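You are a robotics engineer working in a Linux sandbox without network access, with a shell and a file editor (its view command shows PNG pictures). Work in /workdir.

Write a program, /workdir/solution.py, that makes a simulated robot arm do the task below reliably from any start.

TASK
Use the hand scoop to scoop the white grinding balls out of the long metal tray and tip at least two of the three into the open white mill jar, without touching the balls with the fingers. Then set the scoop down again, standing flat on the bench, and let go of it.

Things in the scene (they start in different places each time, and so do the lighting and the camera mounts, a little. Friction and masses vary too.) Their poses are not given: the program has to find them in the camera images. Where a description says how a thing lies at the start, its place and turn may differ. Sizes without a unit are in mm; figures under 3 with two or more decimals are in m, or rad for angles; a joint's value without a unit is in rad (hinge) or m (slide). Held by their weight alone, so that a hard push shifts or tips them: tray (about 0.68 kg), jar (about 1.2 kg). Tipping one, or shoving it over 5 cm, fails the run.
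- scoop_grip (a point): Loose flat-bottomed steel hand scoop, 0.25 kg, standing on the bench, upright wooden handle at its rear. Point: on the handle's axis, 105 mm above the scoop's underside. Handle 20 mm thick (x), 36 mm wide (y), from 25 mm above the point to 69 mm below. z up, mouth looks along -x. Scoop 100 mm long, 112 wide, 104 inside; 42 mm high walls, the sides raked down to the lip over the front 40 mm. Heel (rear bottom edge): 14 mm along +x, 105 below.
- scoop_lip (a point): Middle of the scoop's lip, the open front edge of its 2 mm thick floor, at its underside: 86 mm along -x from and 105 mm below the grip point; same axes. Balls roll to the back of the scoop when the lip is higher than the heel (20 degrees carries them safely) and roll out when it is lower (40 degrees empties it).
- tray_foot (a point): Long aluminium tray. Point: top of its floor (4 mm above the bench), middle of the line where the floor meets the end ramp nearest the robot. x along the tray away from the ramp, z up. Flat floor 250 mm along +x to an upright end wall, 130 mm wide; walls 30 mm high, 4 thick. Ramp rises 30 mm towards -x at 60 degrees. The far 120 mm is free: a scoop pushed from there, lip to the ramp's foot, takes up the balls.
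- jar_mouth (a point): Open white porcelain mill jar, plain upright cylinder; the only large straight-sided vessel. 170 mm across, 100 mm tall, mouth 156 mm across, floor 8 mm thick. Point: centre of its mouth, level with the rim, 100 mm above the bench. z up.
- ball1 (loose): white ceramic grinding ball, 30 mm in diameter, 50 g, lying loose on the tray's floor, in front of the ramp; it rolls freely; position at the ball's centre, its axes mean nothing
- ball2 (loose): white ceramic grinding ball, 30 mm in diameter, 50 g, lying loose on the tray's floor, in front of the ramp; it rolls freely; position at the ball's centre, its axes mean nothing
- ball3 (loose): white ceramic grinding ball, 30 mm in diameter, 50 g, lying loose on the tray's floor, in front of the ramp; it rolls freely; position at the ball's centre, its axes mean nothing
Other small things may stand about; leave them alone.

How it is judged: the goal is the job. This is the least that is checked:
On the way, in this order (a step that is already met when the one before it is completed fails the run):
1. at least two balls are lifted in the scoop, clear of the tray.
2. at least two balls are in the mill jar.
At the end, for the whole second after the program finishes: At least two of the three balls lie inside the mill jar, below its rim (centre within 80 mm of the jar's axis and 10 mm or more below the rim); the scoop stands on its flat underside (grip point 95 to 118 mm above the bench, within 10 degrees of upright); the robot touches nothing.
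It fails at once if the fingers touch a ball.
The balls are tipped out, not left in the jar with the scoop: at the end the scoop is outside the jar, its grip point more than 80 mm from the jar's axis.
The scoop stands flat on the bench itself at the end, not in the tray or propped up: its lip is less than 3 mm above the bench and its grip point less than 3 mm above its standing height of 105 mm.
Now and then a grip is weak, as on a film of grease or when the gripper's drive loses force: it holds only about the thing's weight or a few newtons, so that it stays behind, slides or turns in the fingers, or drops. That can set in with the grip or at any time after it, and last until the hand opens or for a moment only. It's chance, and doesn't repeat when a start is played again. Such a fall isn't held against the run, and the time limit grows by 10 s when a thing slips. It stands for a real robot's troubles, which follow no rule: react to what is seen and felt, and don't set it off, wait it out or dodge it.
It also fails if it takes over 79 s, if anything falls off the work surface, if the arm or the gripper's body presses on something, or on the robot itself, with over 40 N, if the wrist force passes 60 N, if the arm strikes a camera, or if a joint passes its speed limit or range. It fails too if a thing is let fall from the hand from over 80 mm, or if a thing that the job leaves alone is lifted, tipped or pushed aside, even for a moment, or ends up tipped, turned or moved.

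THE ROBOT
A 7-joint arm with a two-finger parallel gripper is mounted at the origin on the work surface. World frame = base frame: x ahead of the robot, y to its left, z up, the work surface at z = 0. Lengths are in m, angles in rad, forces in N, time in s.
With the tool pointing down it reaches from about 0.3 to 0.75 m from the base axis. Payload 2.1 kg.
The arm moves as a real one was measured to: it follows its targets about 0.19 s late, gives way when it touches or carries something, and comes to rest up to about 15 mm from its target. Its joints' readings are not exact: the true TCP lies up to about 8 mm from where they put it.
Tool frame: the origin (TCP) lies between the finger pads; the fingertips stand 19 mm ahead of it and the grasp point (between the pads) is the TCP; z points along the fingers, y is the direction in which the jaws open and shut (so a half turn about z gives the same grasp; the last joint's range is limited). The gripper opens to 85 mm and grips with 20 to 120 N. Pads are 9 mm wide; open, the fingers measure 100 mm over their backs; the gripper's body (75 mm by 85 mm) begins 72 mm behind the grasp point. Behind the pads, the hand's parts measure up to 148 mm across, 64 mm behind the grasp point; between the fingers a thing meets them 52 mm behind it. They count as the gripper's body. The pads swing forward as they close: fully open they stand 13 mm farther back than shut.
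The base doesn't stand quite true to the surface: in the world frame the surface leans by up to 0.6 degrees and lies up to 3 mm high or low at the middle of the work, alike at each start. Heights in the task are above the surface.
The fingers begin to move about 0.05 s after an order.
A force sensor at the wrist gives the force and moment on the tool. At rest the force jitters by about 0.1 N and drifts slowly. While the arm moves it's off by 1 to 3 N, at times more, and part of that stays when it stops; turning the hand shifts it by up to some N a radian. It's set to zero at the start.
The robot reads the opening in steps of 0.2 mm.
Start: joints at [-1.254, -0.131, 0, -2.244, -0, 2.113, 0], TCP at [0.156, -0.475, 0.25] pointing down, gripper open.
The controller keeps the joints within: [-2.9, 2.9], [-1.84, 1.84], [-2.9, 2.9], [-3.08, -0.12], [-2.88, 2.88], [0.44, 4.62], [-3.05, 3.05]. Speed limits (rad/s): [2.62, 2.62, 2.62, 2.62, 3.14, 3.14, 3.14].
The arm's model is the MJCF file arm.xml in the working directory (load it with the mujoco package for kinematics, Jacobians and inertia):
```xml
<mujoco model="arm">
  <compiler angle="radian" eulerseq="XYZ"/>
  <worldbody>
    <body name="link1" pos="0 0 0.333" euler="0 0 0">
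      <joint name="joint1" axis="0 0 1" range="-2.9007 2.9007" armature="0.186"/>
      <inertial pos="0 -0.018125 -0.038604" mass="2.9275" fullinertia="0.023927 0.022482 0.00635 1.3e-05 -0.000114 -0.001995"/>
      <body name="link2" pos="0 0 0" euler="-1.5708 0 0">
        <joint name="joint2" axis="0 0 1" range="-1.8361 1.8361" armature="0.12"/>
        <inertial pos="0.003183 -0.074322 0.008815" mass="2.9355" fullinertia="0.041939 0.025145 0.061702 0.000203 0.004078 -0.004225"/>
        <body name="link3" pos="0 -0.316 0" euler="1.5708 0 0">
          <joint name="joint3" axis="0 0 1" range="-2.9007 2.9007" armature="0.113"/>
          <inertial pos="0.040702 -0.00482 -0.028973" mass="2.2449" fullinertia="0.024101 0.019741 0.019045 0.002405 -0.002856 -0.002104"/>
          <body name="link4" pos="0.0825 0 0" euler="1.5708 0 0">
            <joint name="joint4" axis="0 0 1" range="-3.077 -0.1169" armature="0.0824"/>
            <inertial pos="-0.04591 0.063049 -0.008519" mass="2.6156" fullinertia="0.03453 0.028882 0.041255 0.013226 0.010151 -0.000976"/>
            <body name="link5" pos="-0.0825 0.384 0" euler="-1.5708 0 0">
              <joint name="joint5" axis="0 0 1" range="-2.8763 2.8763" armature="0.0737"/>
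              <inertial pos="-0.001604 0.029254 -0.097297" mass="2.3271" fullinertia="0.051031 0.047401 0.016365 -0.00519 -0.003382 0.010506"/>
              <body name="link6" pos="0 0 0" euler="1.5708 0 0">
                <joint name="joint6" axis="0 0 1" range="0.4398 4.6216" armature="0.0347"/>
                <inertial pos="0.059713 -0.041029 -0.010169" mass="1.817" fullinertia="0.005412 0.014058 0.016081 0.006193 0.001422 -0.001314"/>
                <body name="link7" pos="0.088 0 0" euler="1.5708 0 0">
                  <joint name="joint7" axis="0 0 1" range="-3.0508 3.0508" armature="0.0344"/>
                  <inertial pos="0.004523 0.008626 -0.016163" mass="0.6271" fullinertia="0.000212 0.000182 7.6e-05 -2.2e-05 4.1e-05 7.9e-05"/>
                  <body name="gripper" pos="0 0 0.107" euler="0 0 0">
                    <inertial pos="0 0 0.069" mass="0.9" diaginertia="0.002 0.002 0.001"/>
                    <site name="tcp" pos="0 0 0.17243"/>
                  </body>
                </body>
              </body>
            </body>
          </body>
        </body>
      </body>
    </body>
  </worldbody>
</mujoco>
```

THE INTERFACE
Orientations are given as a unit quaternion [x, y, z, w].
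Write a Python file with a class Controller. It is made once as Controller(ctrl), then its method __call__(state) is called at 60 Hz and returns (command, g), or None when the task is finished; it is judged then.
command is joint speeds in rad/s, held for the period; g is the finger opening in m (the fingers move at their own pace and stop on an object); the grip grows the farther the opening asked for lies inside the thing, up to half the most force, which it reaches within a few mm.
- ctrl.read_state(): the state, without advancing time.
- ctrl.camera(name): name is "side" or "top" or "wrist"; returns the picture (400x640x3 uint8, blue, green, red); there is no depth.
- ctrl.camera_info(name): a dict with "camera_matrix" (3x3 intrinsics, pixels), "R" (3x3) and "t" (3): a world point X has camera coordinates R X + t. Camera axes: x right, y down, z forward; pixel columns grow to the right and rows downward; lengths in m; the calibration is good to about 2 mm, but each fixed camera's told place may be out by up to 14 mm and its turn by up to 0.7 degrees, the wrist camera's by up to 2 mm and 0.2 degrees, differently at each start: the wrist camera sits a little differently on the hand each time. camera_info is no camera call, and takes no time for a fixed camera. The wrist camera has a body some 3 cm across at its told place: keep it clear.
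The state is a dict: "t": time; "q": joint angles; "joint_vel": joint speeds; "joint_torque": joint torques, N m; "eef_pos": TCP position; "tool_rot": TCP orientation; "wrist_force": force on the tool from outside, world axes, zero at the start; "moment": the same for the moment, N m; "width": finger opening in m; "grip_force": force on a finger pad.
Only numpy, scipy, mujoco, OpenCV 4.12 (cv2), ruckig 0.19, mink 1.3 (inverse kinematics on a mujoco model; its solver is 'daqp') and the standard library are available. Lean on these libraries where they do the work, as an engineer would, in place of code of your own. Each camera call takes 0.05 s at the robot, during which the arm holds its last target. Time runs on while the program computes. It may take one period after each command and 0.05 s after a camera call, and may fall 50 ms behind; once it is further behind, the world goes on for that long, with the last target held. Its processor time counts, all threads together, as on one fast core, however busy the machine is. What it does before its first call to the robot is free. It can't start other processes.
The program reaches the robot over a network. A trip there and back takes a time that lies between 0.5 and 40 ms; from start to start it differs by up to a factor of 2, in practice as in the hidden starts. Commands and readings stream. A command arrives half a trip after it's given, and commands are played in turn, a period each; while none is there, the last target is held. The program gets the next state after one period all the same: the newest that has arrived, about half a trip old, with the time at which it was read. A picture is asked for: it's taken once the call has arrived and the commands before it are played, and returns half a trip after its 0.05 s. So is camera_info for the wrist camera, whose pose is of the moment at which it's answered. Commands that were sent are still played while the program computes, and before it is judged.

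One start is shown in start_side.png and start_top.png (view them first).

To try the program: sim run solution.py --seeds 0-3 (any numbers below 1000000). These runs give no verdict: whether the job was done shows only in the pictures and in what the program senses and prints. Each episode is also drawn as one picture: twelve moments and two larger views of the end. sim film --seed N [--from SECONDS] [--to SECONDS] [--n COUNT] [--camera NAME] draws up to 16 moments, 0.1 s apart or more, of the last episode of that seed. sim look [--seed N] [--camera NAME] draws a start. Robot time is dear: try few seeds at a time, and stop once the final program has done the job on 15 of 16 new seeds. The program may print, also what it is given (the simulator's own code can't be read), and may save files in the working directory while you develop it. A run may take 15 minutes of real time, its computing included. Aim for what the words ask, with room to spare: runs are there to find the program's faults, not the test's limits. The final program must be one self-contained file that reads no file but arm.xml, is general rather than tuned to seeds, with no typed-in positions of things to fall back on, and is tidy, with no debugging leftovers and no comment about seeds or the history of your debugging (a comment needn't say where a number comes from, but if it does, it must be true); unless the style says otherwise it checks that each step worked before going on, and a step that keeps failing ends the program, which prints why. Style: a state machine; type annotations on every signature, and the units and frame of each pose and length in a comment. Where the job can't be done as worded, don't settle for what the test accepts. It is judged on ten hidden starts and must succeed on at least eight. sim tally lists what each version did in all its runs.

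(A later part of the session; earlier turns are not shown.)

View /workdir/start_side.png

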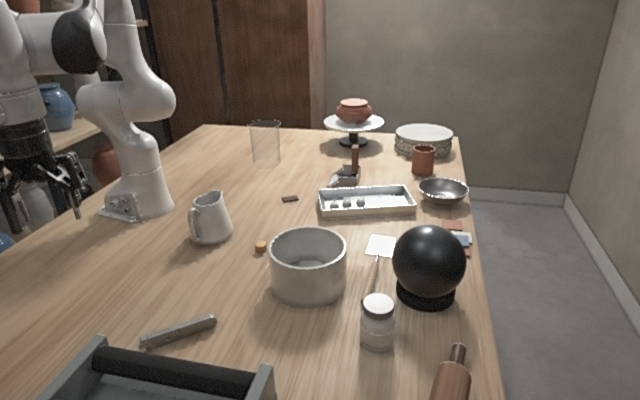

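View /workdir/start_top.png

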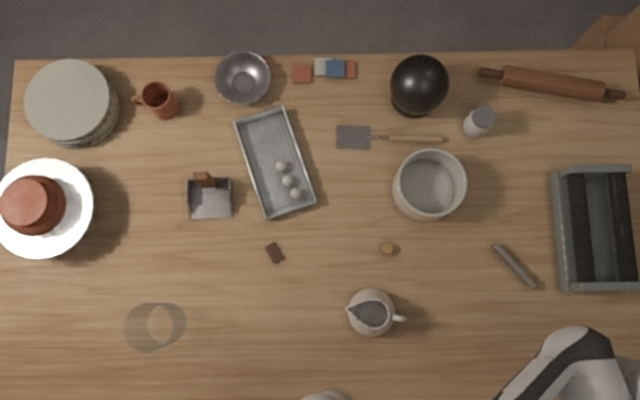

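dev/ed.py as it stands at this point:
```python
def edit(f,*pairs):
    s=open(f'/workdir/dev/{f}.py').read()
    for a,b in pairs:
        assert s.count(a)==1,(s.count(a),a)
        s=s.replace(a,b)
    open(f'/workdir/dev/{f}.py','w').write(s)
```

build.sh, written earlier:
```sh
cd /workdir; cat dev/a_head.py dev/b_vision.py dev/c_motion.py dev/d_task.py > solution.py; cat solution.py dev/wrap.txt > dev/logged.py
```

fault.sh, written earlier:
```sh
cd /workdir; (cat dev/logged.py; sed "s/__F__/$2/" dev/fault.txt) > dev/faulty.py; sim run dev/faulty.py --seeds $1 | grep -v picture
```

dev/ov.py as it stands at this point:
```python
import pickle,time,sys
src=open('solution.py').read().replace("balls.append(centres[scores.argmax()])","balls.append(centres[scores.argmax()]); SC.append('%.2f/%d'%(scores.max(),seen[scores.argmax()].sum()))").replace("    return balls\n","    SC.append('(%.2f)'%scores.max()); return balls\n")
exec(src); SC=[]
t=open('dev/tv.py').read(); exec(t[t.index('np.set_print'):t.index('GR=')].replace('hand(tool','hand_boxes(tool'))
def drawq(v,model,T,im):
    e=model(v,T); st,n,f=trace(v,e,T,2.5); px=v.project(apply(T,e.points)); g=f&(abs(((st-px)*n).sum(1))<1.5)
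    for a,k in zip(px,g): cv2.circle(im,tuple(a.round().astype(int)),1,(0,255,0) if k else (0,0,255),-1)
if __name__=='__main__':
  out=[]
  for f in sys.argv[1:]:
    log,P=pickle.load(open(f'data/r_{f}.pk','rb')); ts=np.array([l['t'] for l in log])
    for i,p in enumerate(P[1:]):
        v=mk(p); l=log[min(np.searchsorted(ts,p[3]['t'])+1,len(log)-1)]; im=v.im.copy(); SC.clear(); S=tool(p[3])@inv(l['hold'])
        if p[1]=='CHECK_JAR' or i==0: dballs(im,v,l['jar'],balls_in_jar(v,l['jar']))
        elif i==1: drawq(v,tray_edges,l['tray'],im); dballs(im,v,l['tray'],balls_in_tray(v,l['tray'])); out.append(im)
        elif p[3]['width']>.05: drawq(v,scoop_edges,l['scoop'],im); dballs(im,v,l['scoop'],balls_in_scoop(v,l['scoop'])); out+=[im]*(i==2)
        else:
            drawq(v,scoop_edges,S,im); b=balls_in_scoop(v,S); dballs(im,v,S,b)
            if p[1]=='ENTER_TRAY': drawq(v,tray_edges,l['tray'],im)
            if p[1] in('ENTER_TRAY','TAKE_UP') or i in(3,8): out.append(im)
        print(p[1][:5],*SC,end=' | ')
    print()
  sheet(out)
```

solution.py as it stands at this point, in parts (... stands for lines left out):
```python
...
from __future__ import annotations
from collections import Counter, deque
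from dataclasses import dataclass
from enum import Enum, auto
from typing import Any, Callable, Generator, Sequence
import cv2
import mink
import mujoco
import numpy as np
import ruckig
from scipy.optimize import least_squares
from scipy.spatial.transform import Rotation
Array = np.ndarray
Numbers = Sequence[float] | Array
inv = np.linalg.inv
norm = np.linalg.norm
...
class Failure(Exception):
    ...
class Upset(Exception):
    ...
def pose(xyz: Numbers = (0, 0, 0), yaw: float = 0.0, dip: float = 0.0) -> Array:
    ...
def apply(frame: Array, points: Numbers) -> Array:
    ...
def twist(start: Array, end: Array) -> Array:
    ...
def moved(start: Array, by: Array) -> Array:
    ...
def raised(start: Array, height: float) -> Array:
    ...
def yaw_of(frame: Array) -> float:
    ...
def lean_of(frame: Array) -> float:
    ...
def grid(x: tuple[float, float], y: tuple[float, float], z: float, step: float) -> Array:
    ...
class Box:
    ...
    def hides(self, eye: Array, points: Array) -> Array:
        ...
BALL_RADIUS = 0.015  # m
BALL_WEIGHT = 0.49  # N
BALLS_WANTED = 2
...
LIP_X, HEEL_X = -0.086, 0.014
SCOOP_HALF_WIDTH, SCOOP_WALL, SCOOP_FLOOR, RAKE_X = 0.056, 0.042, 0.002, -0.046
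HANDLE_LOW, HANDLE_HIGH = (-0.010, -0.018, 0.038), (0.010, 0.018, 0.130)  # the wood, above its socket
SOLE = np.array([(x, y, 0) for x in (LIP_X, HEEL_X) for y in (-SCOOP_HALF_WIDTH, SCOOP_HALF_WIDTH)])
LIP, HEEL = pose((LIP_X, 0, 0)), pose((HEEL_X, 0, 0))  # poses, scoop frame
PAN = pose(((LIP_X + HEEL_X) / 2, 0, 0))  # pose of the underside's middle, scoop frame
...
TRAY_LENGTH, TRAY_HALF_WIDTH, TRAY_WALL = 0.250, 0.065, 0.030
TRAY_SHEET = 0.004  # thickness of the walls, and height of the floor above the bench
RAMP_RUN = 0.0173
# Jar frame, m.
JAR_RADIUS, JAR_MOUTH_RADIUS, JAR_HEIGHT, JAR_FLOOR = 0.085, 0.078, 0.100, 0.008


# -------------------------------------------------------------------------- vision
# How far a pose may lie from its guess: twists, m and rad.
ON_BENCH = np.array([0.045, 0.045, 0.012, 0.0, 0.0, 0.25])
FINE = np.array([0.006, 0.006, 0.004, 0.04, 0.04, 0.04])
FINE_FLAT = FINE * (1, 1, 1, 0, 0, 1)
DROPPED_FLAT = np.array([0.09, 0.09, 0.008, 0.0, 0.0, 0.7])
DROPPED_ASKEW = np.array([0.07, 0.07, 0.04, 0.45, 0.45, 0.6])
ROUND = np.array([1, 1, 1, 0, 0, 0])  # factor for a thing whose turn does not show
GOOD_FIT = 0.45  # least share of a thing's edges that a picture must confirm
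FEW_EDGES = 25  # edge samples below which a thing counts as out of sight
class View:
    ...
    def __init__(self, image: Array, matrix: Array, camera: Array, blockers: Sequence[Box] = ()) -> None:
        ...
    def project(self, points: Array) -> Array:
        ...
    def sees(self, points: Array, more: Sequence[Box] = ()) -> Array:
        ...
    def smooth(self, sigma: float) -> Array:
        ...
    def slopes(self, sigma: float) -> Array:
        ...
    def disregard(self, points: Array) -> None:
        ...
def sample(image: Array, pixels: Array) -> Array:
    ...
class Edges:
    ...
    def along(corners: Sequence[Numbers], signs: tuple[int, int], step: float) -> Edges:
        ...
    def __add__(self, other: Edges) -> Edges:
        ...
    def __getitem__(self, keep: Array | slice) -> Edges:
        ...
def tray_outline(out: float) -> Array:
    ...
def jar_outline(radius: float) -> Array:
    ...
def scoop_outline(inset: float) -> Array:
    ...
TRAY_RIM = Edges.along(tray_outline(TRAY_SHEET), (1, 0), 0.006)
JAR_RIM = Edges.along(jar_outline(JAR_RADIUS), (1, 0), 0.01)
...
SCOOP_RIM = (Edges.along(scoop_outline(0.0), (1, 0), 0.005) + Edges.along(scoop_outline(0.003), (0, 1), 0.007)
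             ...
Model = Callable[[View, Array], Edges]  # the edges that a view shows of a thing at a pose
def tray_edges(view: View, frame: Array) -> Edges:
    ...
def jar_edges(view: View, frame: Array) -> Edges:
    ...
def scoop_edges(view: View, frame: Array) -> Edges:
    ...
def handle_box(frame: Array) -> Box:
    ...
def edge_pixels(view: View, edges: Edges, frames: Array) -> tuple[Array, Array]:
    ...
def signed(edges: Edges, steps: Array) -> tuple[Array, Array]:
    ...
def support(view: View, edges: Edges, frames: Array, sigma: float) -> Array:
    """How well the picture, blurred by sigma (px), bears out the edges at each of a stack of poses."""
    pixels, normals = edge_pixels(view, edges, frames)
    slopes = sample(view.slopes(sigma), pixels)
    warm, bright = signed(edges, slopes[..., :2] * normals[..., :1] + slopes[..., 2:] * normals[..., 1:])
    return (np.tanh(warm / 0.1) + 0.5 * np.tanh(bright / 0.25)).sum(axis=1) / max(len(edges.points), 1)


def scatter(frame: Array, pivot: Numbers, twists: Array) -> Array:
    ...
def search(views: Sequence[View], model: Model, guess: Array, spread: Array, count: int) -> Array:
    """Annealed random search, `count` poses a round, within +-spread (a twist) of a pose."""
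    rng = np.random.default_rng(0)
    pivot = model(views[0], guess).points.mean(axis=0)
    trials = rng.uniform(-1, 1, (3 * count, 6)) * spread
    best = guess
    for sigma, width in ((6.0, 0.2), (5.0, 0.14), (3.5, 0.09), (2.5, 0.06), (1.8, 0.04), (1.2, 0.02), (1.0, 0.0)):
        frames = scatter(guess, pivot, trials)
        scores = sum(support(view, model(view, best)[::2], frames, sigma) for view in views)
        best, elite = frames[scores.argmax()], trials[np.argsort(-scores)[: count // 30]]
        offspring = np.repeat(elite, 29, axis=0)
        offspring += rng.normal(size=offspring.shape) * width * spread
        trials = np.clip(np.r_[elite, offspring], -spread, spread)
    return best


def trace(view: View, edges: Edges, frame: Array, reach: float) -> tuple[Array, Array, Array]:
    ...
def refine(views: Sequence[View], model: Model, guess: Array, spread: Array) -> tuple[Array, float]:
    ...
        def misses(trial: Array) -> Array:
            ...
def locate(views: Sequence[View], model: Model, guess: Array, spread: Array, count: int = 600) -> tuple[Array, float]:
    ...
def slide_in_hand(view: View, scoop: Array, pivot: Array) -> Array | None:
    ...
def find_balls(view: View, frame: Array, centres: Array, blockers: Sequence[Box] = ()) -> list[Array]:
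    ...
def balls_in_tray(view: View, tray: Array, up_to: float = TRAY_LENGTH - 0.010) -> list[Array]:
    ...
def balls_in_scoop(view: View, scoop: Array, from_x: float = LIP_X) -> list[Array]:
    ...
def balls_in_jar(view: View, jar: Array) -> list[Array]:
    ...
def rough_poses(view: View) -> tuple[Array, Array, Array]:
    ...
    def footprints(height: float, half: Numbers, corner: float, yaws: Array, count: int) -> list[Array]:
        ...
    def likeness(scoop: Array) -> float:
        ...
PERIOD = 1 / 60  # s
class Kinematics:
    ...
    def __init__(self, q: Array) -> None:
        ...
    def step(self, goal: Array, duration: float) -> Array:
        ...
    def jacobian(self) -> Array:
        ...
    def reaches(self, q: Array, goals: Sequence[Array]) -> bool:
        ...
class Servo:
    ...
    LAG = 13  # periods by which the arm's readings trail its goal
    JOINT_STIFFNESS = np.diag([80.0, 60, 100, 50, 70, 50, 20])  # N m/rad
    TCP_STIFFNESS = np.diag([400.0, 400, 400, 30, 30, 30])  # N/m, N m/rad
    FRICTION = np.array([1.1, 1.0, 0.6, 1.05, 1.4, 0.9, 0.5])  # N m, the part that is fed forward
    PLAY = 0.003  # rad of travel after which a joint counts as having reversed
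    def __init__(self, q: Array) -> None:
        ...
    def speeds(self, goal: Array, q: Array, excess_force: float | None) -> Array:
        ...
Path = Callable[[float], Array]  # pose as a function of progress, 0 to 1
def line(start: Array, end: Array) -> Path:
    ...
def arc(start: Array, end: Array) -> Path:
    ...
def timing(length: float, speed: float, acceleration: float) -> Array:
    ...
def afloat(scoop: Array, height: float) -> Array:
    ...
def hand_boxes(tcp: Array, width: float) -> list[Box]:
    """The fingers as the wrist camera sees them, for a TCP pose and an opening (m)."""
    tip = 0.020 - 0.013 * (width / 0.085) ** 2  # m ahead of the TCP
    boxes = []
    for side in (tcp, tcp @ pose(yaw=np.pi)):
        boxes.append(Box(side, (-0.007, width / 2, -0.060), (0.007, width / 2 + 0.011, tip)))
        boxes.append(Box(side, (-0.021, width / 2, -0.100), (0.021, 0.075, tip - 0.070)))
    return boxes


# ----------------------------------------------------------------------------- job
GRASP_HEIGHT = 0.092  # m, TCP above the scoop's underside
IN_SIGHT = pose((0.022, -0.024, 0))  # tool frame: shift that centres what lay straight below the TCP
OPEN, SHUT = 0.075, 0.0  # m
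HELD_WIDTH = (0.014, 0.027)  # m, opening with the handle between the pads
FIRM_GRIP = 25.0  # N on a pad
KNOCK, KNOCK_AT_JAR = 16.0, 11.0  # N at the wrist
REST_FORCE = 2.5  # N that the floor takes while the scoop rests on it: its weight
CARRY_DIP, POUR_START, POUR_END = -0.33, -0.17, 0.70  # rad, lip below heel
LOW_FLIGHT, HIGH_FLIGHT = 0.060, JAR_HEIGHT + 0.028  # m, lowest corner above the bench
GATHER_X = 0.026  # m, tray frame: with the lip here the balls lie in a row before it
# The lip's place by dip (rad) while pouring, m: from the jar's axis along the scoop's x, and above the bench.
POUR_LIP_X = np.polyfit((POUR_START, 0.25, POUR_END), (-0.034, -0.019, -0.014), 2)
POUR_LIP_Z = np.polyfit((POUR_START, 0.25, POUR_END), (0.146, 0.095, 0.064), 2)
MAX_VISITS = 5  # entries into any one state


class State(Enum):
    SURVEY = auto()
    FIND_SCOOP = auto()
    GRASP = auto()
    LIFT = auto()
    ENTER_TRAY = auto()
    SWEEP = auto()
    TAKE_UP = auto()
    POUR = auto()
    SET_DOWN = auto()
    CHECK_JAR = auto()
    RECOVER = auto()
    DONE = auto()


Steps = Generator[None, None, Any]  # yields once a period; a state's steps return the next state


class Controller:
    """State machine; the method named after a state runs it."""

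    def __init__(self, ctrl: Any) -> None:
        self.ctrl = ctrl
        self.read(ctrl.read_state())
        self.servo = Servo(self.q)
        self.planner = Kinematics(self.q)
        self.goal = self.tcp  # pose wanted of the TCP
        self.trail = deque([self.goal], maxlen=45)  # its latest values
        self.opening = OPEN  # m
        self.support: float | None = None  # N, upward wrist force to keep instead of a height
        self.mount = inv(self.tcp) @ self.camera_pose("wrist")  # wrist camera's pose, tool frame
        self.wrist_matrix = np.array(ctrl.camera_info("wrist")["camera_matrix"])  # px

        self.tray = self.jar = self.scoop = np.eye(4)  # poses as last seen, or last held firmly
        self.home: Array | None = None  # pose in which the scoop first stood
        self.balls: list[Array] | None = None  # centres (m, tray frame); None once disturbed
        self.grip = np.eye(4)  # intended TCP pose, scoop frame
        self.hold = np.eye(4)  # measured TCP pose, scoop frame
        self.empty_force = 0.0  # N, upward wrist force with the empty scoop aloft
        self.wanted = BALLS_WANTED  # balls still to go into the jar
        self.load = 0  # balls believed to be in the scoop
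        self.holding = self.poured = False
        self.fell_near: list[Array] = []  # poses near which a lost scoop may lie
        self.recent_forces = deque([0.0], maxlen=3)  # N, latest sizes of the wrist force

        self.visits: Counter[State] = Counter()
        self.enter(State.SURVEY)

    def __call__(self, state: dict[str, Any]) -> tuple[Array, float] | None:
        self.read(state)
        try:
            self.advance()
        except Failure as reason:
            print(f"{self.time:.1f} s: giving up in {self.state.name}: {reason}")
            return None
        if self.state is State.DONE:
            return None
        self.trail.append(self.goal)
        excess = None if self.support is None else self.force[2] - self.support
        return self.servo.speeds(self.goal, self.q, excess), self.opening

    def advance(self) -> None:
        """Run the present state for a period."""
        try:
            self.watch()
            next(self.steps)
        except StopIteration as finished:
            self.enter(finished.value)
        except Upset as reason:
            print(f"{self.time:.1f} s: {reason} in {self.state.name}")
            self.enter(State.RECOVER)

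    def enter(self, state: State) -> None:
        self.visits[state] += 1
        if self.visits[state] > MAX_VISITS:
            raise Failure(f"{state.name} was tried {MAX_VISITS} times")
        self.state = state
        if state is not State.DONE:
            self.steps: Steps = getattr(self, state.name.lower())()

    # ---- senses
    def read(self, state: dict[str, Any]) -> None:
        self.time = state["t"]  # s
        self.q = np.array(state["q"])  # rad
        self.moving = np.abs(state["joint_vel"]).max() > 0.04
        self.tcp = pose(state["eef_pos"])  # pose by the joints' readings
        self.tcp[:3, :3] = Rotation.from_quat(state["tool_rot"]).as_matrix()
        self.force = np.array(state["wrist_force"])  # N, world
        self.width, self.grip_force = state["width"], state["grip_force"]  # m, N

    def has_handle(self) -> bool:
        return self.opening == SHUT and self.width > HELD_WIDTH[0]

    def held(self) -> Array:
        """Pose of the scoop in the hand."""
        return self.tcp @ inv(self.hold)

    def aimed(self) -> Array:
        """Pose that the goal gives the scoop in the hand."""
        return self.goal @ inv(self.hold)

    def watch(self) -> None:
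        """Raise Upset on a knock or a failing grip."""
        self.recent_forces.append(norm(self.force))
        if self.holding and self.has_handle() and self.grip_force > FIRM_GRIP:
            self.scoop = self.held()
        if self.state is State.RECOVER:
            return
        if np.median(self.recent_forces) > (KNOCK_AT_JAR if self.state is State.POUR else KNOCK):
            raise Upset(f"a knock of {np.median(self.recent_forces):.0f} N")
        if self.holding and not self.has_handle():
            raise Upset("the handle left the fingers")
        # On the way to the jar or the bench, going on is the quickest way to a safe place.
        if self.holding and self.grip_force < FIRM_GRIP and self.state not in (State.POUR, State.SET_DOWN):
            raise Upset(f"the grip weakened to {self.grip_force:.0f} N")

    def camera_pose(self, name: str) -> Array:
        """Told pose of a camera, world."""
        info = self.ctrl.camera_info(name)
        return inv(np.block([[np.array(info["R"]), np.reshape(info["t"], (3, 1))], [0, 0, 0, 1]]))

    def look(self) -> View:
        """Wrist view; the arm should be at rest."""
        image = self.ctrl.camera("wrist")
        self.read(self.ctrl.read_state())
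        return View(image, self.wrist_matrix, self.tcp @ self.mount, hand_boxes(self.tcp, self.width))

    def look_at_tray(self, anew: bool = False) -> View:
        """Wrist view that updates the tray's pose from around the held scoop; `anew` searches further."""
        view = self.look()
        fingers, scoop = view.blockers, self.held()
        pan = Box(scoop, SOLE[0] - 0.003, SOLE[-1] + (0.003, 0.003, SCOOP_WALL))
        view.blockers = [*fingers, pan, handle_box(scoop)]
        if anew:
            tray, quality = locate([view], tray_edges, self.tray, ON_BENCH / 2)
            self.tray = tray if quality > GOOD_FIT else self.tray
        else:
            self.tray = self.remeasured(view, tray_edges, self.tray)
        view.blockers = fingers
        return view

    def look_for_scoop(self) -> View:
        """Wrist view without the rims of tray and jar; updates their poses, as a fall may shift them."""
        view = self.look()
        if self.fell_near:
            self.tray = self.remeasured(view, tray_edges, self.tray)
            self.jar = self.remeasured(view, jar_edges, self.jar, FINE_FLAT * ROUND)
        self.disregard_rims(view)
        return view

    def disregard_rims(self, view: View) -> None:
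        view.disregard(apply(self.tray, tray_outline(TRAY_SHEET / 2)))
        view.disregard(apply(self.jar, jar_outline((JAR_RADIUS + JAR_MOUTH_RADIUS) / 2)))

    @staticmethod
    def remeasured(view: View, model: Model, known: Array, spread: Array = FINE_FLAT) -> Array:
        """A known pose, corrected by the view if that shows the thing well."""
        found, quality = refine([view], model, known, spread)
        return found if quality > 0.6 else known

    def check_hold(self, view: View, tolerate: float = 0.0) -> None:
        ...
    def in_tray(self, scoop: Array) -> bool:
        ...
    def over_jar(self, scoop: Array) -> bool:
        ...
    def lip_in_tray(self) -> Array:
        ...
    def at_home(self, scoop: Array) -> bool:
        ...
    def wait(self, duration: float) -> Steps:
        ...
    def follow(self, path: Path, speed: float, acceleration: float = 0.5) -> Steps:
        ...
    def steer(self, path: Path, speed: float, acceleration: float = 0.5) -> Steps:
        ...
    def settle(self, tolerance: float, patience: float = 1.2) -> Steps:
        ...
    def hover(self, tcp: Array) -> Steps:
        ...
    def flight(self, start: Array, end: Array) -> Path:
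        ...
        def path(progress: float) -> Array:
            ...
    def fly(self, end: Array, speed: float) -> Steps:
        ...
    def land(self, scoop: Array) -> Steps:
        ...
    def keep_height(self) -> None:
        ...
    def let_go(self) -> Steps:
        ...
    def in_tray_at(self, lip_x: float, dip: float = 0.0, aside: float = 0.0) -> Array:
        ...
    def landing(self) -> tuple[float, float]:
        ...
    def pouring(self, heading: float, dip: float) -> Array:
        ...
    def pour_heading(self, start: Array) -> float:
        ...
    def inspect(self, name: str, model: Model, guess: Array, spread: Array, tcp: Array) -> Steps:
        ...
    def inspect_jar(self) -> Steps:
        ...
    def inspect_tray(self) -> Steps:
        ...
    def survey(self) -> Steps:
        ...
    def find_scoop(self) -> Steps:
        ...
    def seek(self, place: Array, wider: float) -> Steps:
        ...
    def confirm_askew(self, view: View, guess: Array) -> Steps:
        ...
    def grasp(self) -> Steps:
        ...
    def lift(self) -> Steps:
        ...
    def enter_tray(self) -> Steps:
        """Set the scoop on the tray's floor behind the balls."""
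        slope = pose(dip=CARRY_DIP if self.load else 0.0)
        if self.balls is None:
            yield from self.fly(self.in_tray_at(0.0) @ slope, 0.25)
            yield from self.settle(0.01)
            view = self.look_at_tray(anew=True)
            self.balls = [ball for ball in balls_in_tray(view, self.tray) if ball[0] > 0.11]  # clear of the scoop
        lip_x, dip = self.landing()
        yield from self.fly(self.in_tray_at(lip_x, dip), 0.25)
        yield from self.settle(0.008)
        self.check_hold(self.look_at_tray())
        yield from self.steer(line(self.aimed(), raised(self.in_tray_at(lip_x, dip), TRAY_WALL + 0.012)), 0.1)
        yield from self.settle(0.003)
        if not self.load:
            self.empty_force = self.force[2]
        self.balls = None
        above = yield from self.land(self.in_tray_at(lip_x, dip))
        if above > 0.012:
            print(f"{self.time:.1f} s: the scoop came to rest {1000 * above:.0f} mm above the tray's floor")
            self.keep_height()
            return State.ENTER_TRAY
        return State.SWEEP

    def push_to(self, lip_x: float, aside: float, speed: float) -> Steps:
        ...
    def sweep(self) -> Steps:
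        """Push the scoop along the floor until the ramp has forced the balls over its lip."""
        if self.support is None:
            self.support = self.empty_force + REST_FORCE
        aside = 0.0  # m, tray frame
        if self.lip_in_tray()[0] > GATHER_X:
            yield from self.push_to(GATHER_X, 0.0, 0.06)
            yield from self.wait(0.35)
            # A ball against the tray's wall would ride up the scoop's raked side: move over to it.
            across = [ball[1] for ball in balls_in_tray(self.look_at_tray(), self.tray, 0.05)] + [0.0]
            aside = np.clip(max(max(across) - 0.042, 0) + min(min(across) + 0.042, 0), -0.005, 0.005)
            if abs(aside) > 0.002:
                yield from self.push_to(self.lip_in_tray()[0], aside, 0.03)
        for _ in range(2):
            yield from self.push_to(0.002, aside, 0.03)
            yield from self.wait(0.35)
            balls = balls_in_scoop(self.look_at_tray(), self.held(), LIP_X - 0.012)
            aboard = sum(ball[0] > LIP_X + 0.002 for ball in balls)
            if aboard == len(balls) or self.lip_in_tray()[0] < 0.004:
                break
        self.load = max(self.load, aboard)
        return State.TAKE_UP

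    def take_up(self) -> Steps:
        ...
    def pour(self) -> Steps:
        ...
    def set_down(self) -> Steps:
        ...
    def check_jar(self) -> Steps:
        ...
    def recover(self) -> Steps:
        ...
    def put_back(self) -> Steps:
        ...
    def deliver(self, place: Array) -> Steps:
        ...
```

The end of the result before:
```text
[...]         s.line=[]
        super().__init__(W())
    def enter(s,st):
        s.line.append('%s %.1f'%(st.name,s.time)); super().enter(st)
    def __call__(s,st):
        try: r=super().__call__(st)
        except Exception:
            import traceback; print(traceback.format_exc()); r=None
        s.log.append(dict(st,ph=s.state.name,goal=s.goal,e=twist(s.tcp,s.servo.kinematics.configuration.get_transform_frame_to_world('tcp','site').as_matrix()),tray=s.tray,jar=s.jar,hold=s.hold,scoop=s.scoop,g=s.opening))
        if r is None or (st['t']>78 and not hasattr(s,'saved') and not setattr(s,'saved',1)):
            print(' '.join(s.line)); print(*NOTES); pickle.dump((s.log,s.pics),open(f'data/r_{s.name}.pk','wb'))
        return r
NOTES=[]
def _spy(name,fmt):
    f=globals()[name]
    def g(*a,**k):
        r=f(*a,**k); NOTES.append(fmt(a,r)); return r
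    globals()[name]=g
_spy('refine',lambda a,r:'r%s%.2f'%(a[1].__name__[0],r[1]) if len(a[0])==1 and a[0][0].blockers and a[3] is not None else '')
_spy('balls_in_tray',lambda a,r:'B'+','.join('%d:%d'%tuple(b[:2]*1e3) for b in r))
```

```bash
cd /workdir; cat > dev/lat2.py <<'E'
exec(open('dev/ov.py').read().split("if __name__")[0])
import glob
out=[]
for f in ('1529','22825','15388','22073','34387','1530','3468','25938','9006','2866','2390','16635','15544','16342','12254'):
    log,P=pickle.load(open(f'data/r_{f}.pk','rb')); ts=np.array([l['t'] for l in log])
    ps=[p for p in P if p[1] in('ENTER_TRAY','SWEEP')][:3]
    for j,p in enumerate(ps):
        v=mk(p); i=np.searchsorted(ts,p[3]['t']); l0=log[max(i-8,0)]; l=log[i+1]; S=tool(p[3])@inv(l['hold']); im=v.im.copy()
        fingers=v.blockers; v.blockers=[*fingers,Box(S, SOLE[0] - 0.003, SOLE[-1] + (0.003, 0.003, SCOOP_WALL)),handle_box(S)]
        t0=time.process_time(); T,q=locate([v],tray_edges,l0['tray'],np.array([.010,.010,.004,0,0,.03]),300); dt=time.process_time()-t0
        T0,q0=refine([v],tray_edges,l0['tray'],FINE_FLAT)
        print(f,p[1][:5],len(tray_edges(v,T).points),'prior',((inv(l0['tray'])@S@LIP)[:3,3]*1e3).round(1),'old',((inv(T0)@S@LIP)[:3,3]*1e3).round(1),'%.2f'%q0,'new',((inv(T)@S@LIP)[:3,3]*1e3).round(1),'%.2f'%q,'dyaw %.3f'%(yaw_of(T)-yaw_of(l0['tray'])),'%.2fs'%dt)
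        if j==1 and len(out)<6: drawq(v,tray_edges,T,im); out.append(im)
sheet(out)
E
python dev/lat2.py
```

View /workdir/m.png

```text
1529 ENTER 95 prior [130.3   1.3  73.9] old [130.5   2.2  77.2] 0.82 new [130.5   2.2  77.2] 0.83 dyaw -0.001 0.08s
1529 SWEEP 69 prior [23.2 -0.4 -4.3] old [23.3 -1.3 -6.9] 0.99 new [23.3 -5.2 -6.9] 0.97 dyaw 0.005 0.07s
1529 SWEEP 60 prior [ 1.2 -3.  -7.2] old [ 1.6 -3.7 -7.2] 0.98 new [ 2.9 -7.6 -3.8] 0.97 dyaw 0.004 0.07s
22825 ENTER 89 prior [129.4  -0.3  64.5] old [131.6   3.2  63.2] 0.76 new [131.7   3.2  63.3] 0.78 dyaw 0.008 0.07s
22825 SWEEP 76 prior [23.1  0.1 -2.5] old [26.6  0.5 -0.5] 0.87 new [26.5 -4.  -0.4] 0.86 dyaw 0.002 0.07s
22825 SWEEP 60 prior [ 1.5  4.2 -1. ] old [ 1.4  3.4 -1. ] 0.88 new [ 1.6 -1.4 -0.1] 0.87 dyaw -0.003 0.07s
15388 ENTER 102 prior [133.2   2.8  90.3] old [128.5   2.9  90.3] 0.90 new [128.7   2.9  90.6] 0.90 dyaw 0.002 0.07s
15388 SWEEP 76 prior [23.7  0.3 -7.4] old [27.2 -0.4 -6.8] 0.92 new [28.  -4.5 -5.2] 0.92 dyaw 0.002 0.06s
15388 SWEEP 60 prior [ 1.3 -1.5 -7.1] old [ 1.9 -2.2 -7.2] 0.97 new [ 2.3 -6.5 -6. ] 0.95 dyaw 0.002 0.06s
22073 ENTER 75 prior [134.5  -2.7  62.4] old [133.6  -4.9  63. ] 0.99 new [133.6  -4.9  63. ] 0.99 dyaw -0.003 0.07s
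22073 SWEEP 83 prior [22.9 -0.3 -1.7] old [21.7 -1.9  0.5] 0.74 new [21.7 -6.3  0.6] 1.00 dyaw 0.003 0.07s
22073 SWEEP 88 prior [1.2 1.8 0.1] old [ 1.1  0.5 -0.4] 0.85 new [ 1.1 -3.2 -0.4] 0.93 dyaw -0.001 0.07s
34387 ENTER 76 prior [130.6   0.9  71.8] old [133.7   4.9  73.8] 0.99 new [133.7   4.9  73.8] 0.99 dyaw -0.002 0.07s
34387 SWEEP 84 prior [22.7  0.3 -0.4] old [22.1 -1.1  2. ] 0.66 new [22.1 -4.9  2.4] 0.81 dyaw 0.003 0.07s
34387 SWEEP 90 prior [1.1 5.3 1.7] old [0.5 0.9 1.3] 0.91 new [0.5 0.8 1.2] 0.86 dyaw 0.000 0.07s
1530 ENTER 76 prior [130.5   0.5  72. ] old [133.2   4.2  73.8] 0.96 new [133.2   4.2  73.8] 0.96 dyaw -0.001 0.07s
1530 SWEEP 84 prior [23.3  0.4  2.4] old [22.  -4.7  2.2] 0.99 new [22.1 -4.7  2.2] 0.99 dyaw 0.004 0.07s
1530 SWEEP 89 prior [1.  0.  1.8] old [ 0.7 -0.6  1.4] 0.97 new [ 0.7 -0.6  1.4] 0.96 dyaw 0.004 0.07s
3468 ENTER 88 prior [-4.4  0.6 63.9] old [ 2.2 -2.2 59.9] 0.95 new [ 2.4 -2.2 59.7] 0.95 dyaw 0.006 0.07s
3468 ENTER 83 prior [132.4   0.   59. ] old [131.9   4.6  60. ] 0.88 new [131.8   4.7  60.3] 0.88 dyaw -0.001 0.07s
3468 SWEEP 70 prior [23.2 -0.2 -8.2] old [21.4  0.2 -4.2] 0.97 new [21.4 -4.7 -4.1] 0.96 dyaw 0.002 0.07s
25938 ENTER 75 prior [134.5  -1.7  62.5] old [137.7   2.9  66.3] 1.00 new [137.7   2.9  66.3] 1.00 dyaw -0.002 0.07s
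25938 SWEEP 84 prior [23.5  0.1  1.4] old [22.6 -1.2  0.8] 0.45 new [22.5 -5.4  0.8] 0.93 dyaw 0.004 0.07s
25938 SWEEP 88 prior [1.5 0.1 1.1] old [ 0.4 -1.8 -0.1] 0.63 new [ 0.4 -6.1 -0.1] 0.90 dyaw 0.005 0.07s
9006 ENTER 55 prior [136.   -1.4  42.4] old [139.4   2.7  42.4] 1.00 new [139.4   2.7  42.9] 1.00 dyaw -0.002 0.06s
9006 SWEEP 88 prior [-1.7  0.1  0.2] old [-3.4 -1.2  2. ] 0.84 new [-3.4 -5.3  2.1] 0.97 dyaw 0.004 0.07s
2866 ENTER 89 prior [132.7   2.3 114.8] old [130.    4.3 115.2] 0.90 new [129.9   4.3 115.2] 0.92 dyaw -0.002 0.06s
2866 SWEEP 75 prior [23.4 -0.2 -4.8] old [26.  -1.4 -3.6] 0.88 new [26.  -5.6 -3.5] 0.87 dyaw 0.004 0.06s
2866 SWEEP 60 prior [ 2.  -1.3 -5.1] old [ 5.7 -3.2 -5.7] 0.97 new [ 5.9 -7.6 -5.1] 0.93 dyaw 0.004 0.06s
16635 ENTER 101 prior [128.7   3.1 100.1] old [128.2   4.2 101.9] 0.92 new [128.1   4.2 101.7] 0.93 dyaw 0.002 0.07s
16635 SWEEP 80 prior [23.9  0.6  6.8] old [23.9 -0.9  4.3] 0.92 new [23.5 -4.7  5. ] 0.91 dyaw 0.001 0.07s
16635 SWEEP 62 prior [1.2 0.2 4.1] old [ 1.8 -0.6  4. ] 0.92 new [ 3.  -4.5  7.1] 0.90 dyaw 0.003 0.06s
15544 ENTER 74 prior [130.8   1.6  65.4] old [134.2   6.7  64.9] 0.97 new [134.2   6.7  64.9] 0.97 dyaw 0.001 0.07s
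15544 SWEEP 84 prior [23.1 -0.4  3. ] old [22.2 -1.6  4.3] 0.61 new [22.2 -5.5  4.4] 0.88 dyaw 0.004 0.07s
15544 SWEEP 90 prior [1.5 6.2 2.8] old [0.4 2.1 3.6] 0.77 new [0.2 0.4 3.6] 0.89 dyaw 0.002 0.07s
16342 ENTER 94 prior [129.1   3.3  67.6] old [129.9   3.6  68.9] 0.81 new [129.9   3.6  69. ] 0.81 dyaw 0.002 0.07s
16342 SWEEP 68 prior [23.1  0.1 -4.3] old [23.2 -1.2 -5.1] 0.94 new [23.2 -5.3 -5.1] 0.96 dyaw 0.003 0.07s
16342 SWEEP 59 prior [ 2.3  5.3 -4.7] old [ 3.1  3.1 -4.7] 0.98 new [ 2.7 -1.2 -5.7] 0.98 dyaw 0.003 0.07s
12254 ENTER 84 prior [134.5  -2.2 111.6] old [137.2   3.4 115.6] 0.93 new [137.2   3.4 116.1] 0.93 dyaw -0.004 0.07s
12254 SWEEP 83 prior [22.8  0.1  1. ] old [22.2 -1.9  0. ] 0.67 new [22.1 -6.1  0.1] 0.98 dyaw 0.007 0.07s
12254 SWEEP 86 prior [2.  0.1 0.5] old [ 1.2  1.8 -0.9] 0.52 new [ 1.2 -6.9 -0.9] 0.99 dyaw 0.007 0.07s
```

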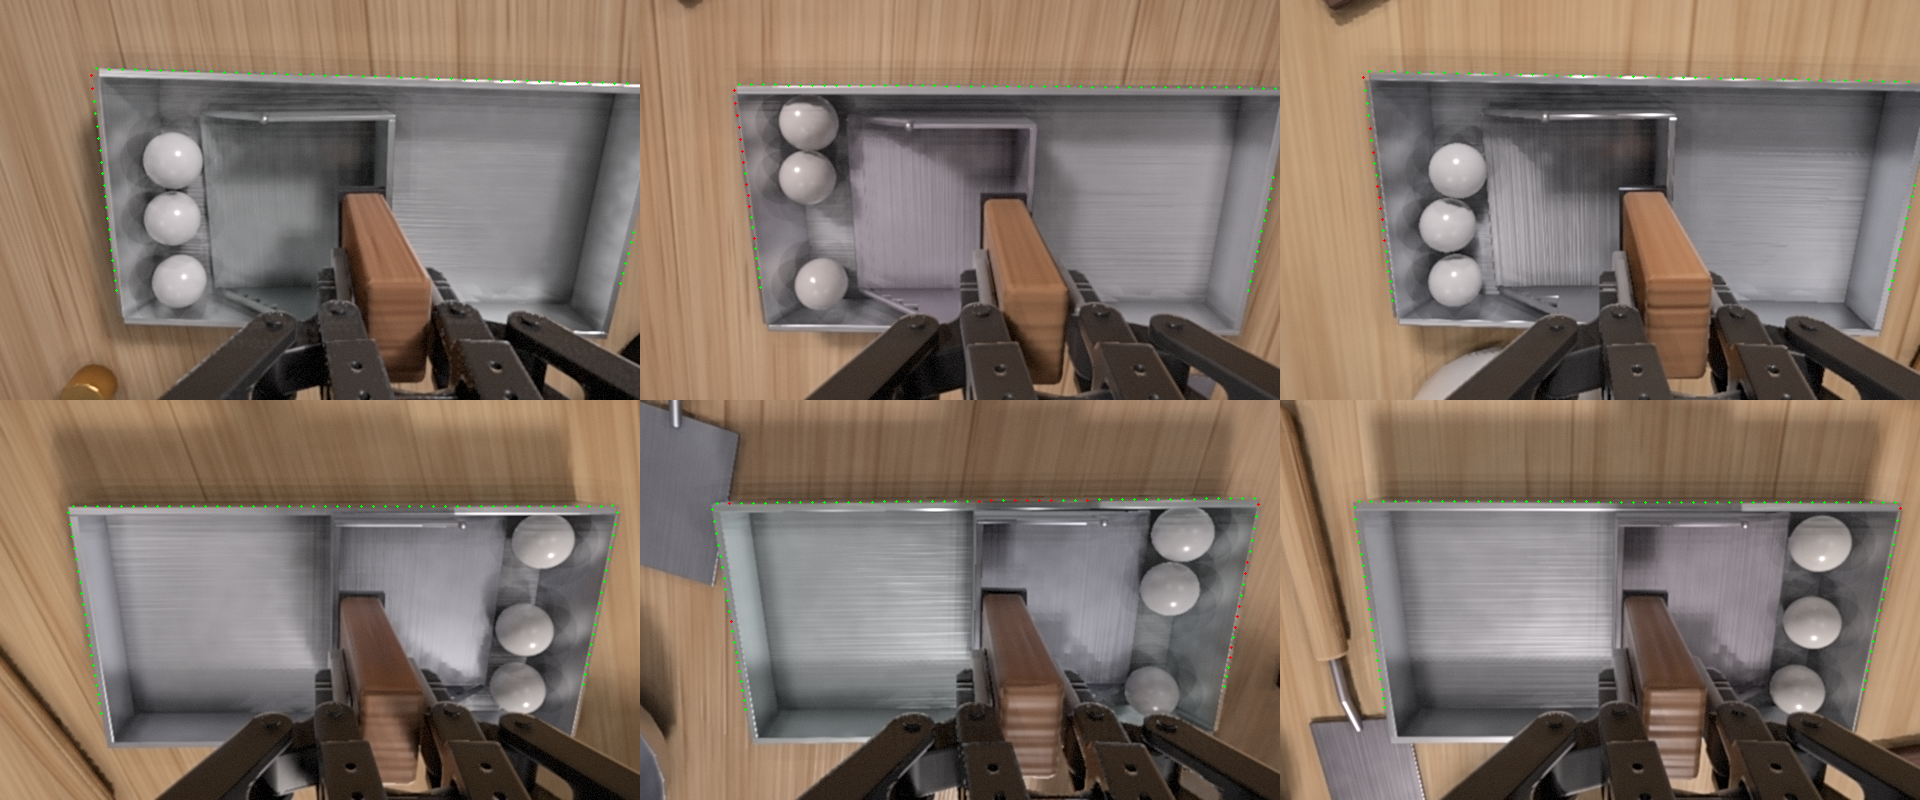

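```bash
cd /workdir/dev; cat > /tmp/e.py <<'E'
import sys; sys.path.insert(0,'.')
from ed import edit
edit('b_vision',("FINE = np.array(","NEARBY = np.array([0.010, 0.010, 0.004, 0.0, 0.0, 0.03])\nFINE = np.array("))
edit('d_task',
("""        if anew:
            tray, quality = locate([view], tray_edges, self.tray, ON_BENCH / 2)
            self.tray = tray if quality > GOOD_FIT else self.tray
        else:
            self.tray = self.remeasured(view, tray_edges, self.tray)
""","""        self.tray = self.remeasured(view, tray_edges, self.tray, spread)
"""),
("def look_at_tray(self, anew: bool = False)","def look_at_tray(self, spread: Array = NEARBY)"),
("from around the held scoop; `anew` searches further.","from around the held scoop, within +-spread (a twist)."),
("look_at_tray(anew=True)","look_at_tray(ON_BENCH / 2)"),
("self.remeasured(view, tray_edges, self.tray)\n            self.jar = self.remeasured(view, jar_edges, self.jar, FINE_FLAT * ROUND)",
 "self.remeasured(view, tray_edges, self.tray, NEARBY)\n            self.jar = self.remeasured(view, jar_edges, self.jar, NEARBY * ROUND)"),
("known: Array, spread: Array = FINE_FLAT) -> Array:\n        \"\"\"A known pose, corrected by the view if that shows the thing well.\"\"\"\n        found, quality = refine([view], model, known, spread)",
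 "known: Array, spread: Array) -> Array:\n        \"\"\"A known pose, corrected by up to +-spread (a twist) if the view shows the thing well.\"\"\"\n        found, quality = locate([view], model, known, spread, 450)"),
("if abs(aside) > 0.002:","if abs(aside - self.lip_in_tray()[1]) > 0.002:"),
)
E
python /tmp/e.py; cd ..; sh dev/build.sh; python -m py_compile solution.py; awk 'length>125' solution.py; sim run dev/logged.py --seeds 7,107,11 2>&1 | tail -40
```

```text
seed 7: ran (51.23 s, 2.43 s of it while the program computed)
  peaks (forces smoothed over 0.04 s; joint_speed as a share of its limit): {'wrist_N': 4.88, 'joint_speed': 0.36}
  printed:
    log 2390
    28.3 s: balls in the scoop: 2 before lifting, 0 in sight, 1.5 by weight
    49.6 s: 3 balls in the jar
    SURVEY 0.0 FIND_SCOOP 5.4 GRASP 7.8 LIFT 11.1 ENTER_TRAY 12.2 SWEEP 20.2 TAKE_UP 25.4 POUR 28.3 SET_DOWN 36.7 CHECK_JAR 46.2 DONE 49.6
       rj1.00 rt0.82 B22:21,105:-12,64:16 rs0.70 rs0.60 rt1.00 rt0.90 B6:-19,6:41 rt0.96 rs0.75 rj1.00
seed 107: ran (47.68 s, 2.47 s of it while the program computed)
  peaks (forces smoothed over 0.04 s; joint_speed as a share of its limit): {'wrist_N': 5.14, 'joint_speed': 0.4}
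  printed:
    log 26794
    26.5 s: balls in the scoop: 2 before lifting, 1 in sight, 3.0 by weight
    46.1 s: 3 balls in the jar
    SURVEY 0.0 FIND_SCOOP 5.3 GRASP 7.2 LIFT 10.5 ENTER_TRAY 11.7 SWEEP 18.3 TAKE_UP 23.6 POUR 26.5 SET_DOWN 34.6 CHECK_JAR 43.2 DONE 46.1
       rj1.00 rt0.90 B100:-14,62:-17,20:-23 rs0.77 rs0.68 rt0.97 rt0.98 B6:-48,8:2,5:51 rt0.93 rs0.79 rj1.00
seed 11: ran (51.01 s, 2.5 s of it while the program computed)
  peaks (forces smoothed over 0.04 s; joint_speed as a share of its limit): {'wrist_N': 5.16, 'joint_speed': 0.5}
  printed:
    log 15544
    28.2 s: balls in the scoop: 3 before lifting, 1 in sight, 2.9 by weight
    49.4 s: 3 balls in the jar
    SURVEY 0.0 FIND_SCOOP 5.8 GRASP 8.1 LIFT 11.7 ENTER_TRAY 12.8 SWEEP 19.9 TAKE_UP 25.2 POUR 28.2 SET_DOWN 36.4 CHECK_JAR 45.9 DONE 49.4
       rj0.99 rt0.71 B16:24,57:26,103:2 rs0.67 rs0.70 rt0.97 rt0.92 B8:-40,6:11,8:48 rt0.92 rs0.77 rj0.99
seed 7 drawn, picture: /workdir/pics/film_52_7.png
seed 11 drawn, picture: /workdir/pics/film_52_11.png
seed 107 drawn, picture: /workdir/pics/film_52_107.png
3 run
```

```bash
cd /workdir; cat > /tmp/t.py <<'E'
exec(open('dev/ov.py').read().split("if __name__")[0])
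log,P=pickle.load(open('data/r_2390.pk','rb')); v=mk(P[2])
try: print(support(v,TRAY_RIM[:0],np.tile(np.eye(4),(5,1,1)),2.0))
except Exception as e: print('ERR',str(e)[:200])
try: print(v.sees(np.zeros((0,3))))
except Exception as e: print('ERR',str(e)[:200])
E
python /tmp/t.py; cat dev/fault.sh
```

```text
ERR OpenCV(4.12.0) /io/opencv/modules/imgproc/src/imgwarp.cpp:1703: error: (-215:Assertion failed) !_map1.empty() in function 'remap'

ERR cannot reshape array of size 0 into shape (0,newaxis,2)
cd /workdir; (cat dev/logged.py; sed "s/__F__/$2/" dev/fault.txt) > dev/faulty.py; sim run dev/faulty.py --seeds $1 | grep -v picture
```

```bash
cd /workdir/dev; cat > /tmp/e.py <<'E'
import sys; sys.path.insert(0,'.')
from ed import edit
edit('b_vision',("""        frames = scatter(guess, pivot, trials)
        scores = sum(support(view, model(view, best)[::2], frames, sigma) for view in views)
""","""        shown = [(view, model(view, best)[::2]) for view in views]
        if not all(len(edges.points) for _, edges in shown):
            break
        frames = scatter(guess, pivot, trials)
        scores = sum(support(view, edges, frames, sigma) for view, edges in shown)
"""),(".sum(axis=1) / max(len(edges.points), 1)",".mean(axis=1)"))
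E
python /tmp/e.py; cd ..; grep -n "support(" dev/b_vision.py; sh dev/build.sh; python -m py_compile solution.py; awk 'length>125' solution.py; sim run solution.py --seeds 108-115 2>&1 | tail -60
```

```text
174:def support(view: View, edges: Edges, frames: Array, sigma: float) -> Array:
201:        scores = sum(support(view, edges, frames, sigma) for view, edges in shown)
260:    scores = support(view, scoop_edges(view, scoop)[::2], frames, 1.5)
seed 108: ran (50.26 s, 2.39 s of it while the program computed)
  peaks (forces smoothed over 0.04 s; joint_speed as a share of its limit): {'wrist_N': 4.84, 'joint_speed': 0.5}
  printed:
    26.7 s: balls in the scoop: 3 before lifting, 2 in sight, 2.6 by weight
    48.7 s: 3 balls in the jar
seed 109: ran (47.68 s, 2.49 s of it while the program computed)
  peaks (forces smoothed over 0.04 s; joint_speed as a share of its limit): {'wrist_N': 4.45, 'joint_speed': 0.52}
  printed:
    25.5 s: balls in the scoop: 3 before lifting, 2 in sight, 1.6 by weight
    46.1 s: 3 balls in the jar
seed 110: ran (50.47 s, 2.47 s of it while the program computed)
  peaks (forces smoothed over 0.04 s; joint_speed as a share of its limit): {'wrist_N': 5.06, 'joint_speed': 0.36}
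  printed:
    27.7 s: balls in the scoop: 3 before lifting, 1 in sight, 2.4 by weight
    48.9 s: 2 balls in the jar
seed 111: ran (49.46 s, 2.4 s of it while the program computed)
  peaks (forces smoothed over 0.04 s; joint_speed as a share of its limit): {'wrist_N': 4.94, 'joint_speed': 0.51}
  printed:
    26.6 s: balls in the scoop: 2 before lifting, 2 in sight, 3.0 by weight
    47.9 s: 3 balls in the jar
seed 112: ran (4.6 s, 0.45 s of it while the program computed)
  peaks (forces smoothed over 0.04 s; joint_speed as a share of its limit): {'wrist_N': 0.82, 'joint_speed': 0.39}
  printed:
    3.2 s: giving up in SURVEY: the wrist camera does not find the jar
seed 113: ran (4.63 s, 0.44 s of it while the program computed)
  peaks (forces smoothed over 0.04 s; joint_speed as a share of its limit): {'wrist_N': 0.82, 'joint_speed': 0.39}
  printed:
    3.2 s: giving up in SURVEY: the wrist camera does not find the jar
seed 114: ran (48.88 s, 2.41 s of it while the program computed)
  peaks (forces smoothed over 0.04 s; joint_speed as a share of its limit): {'wrist_N': 5.32, 'joint_speed': 0.5}
  printed:
    26.7 s: balls in the scoop: 3 before lifting, 2 in sight, 2.5 by weight
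    47.3 s: 3 balls in the jar
seed 115: ran (47.93 s, 2.42 s of it while the program computed)
  peaks (forces smoothed over 0.04 s; joint_speed as a share of its limit): {'wrist_N': 5.3, 'joint_speed': 0.35}
  printed:
    26.4 s: balls in the scoop: 3 before lifting, 1 in sight, 3.4 by weight
    46.4 s: 2 balls in the jar
seed 108 drawn, picture: /workdir/pics/film_60_108.png
seed 109 drawn, picture: /workdir/pics/film_60_109.png
seed 110 drawn, picture: /workdir/pics/film_60_110.png
seed 111 drawn, picture: /workdir/pics/film_60_111.png
seed 112 drawn, picture: /workdir/pics/film_60_112.png
seed 113 drawn, picture: /workdir/pics/film_60_113.png
seed 114 drawn, picture: /workdir/pics/film_60_114.png
seed 115 drawn, picture: /workdir/pics/film_60_115.png
8 run
```

```bash
cd /workdir; sim run dev/logged.py --seeds 112,113 2>&1 | tail -20; python - <<'E'
import cv2,numpy as np
ims=[cv2.imread(f'pics/film_60_{s}.png')[675:] for s in (110,115,112,113)]
cv2.imwrite('m.png',np.vstack([np.hstack(ims[:2]),np.hstack(ims[2:])])); print(ims[0].shape)
E
```

View /workdir/m.png

```text
seed 112: ran (4.58 s, 0.42 s of it while the program computed)
  peaks (forces smoothed over 0.04 s; joint_speed as a share of its limit): {'wrist_N': 0.8, 'joint_speed': 0.39}
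  printed:
    log 5113
    3.2 s: giving up in SURVEY: the wrist camera does not find the jar
    SURVEY 0.0
      rj0.18 rj0.12
seed 113: ran (4.63 s, 0.45 s of it while the program computed)
  peaks (forces smoothed over 0.04 s; joint_speed as a share of its limit): {'wrist_N': 0.82, 'joint_speed': 0.39}
  printed:
    log 28291
    3.2 s: giving up in SURVEY: the wrist camera does not find the jar
    SURVEY 0.0
       rj0.18 rj0.18
seed 112 drawn, picture: /workdir/pics/film_62_112.png
seed 113 drawn, picture: /workdir/pics/film_62_113.png
2 run
(450, 1200, 3)
```

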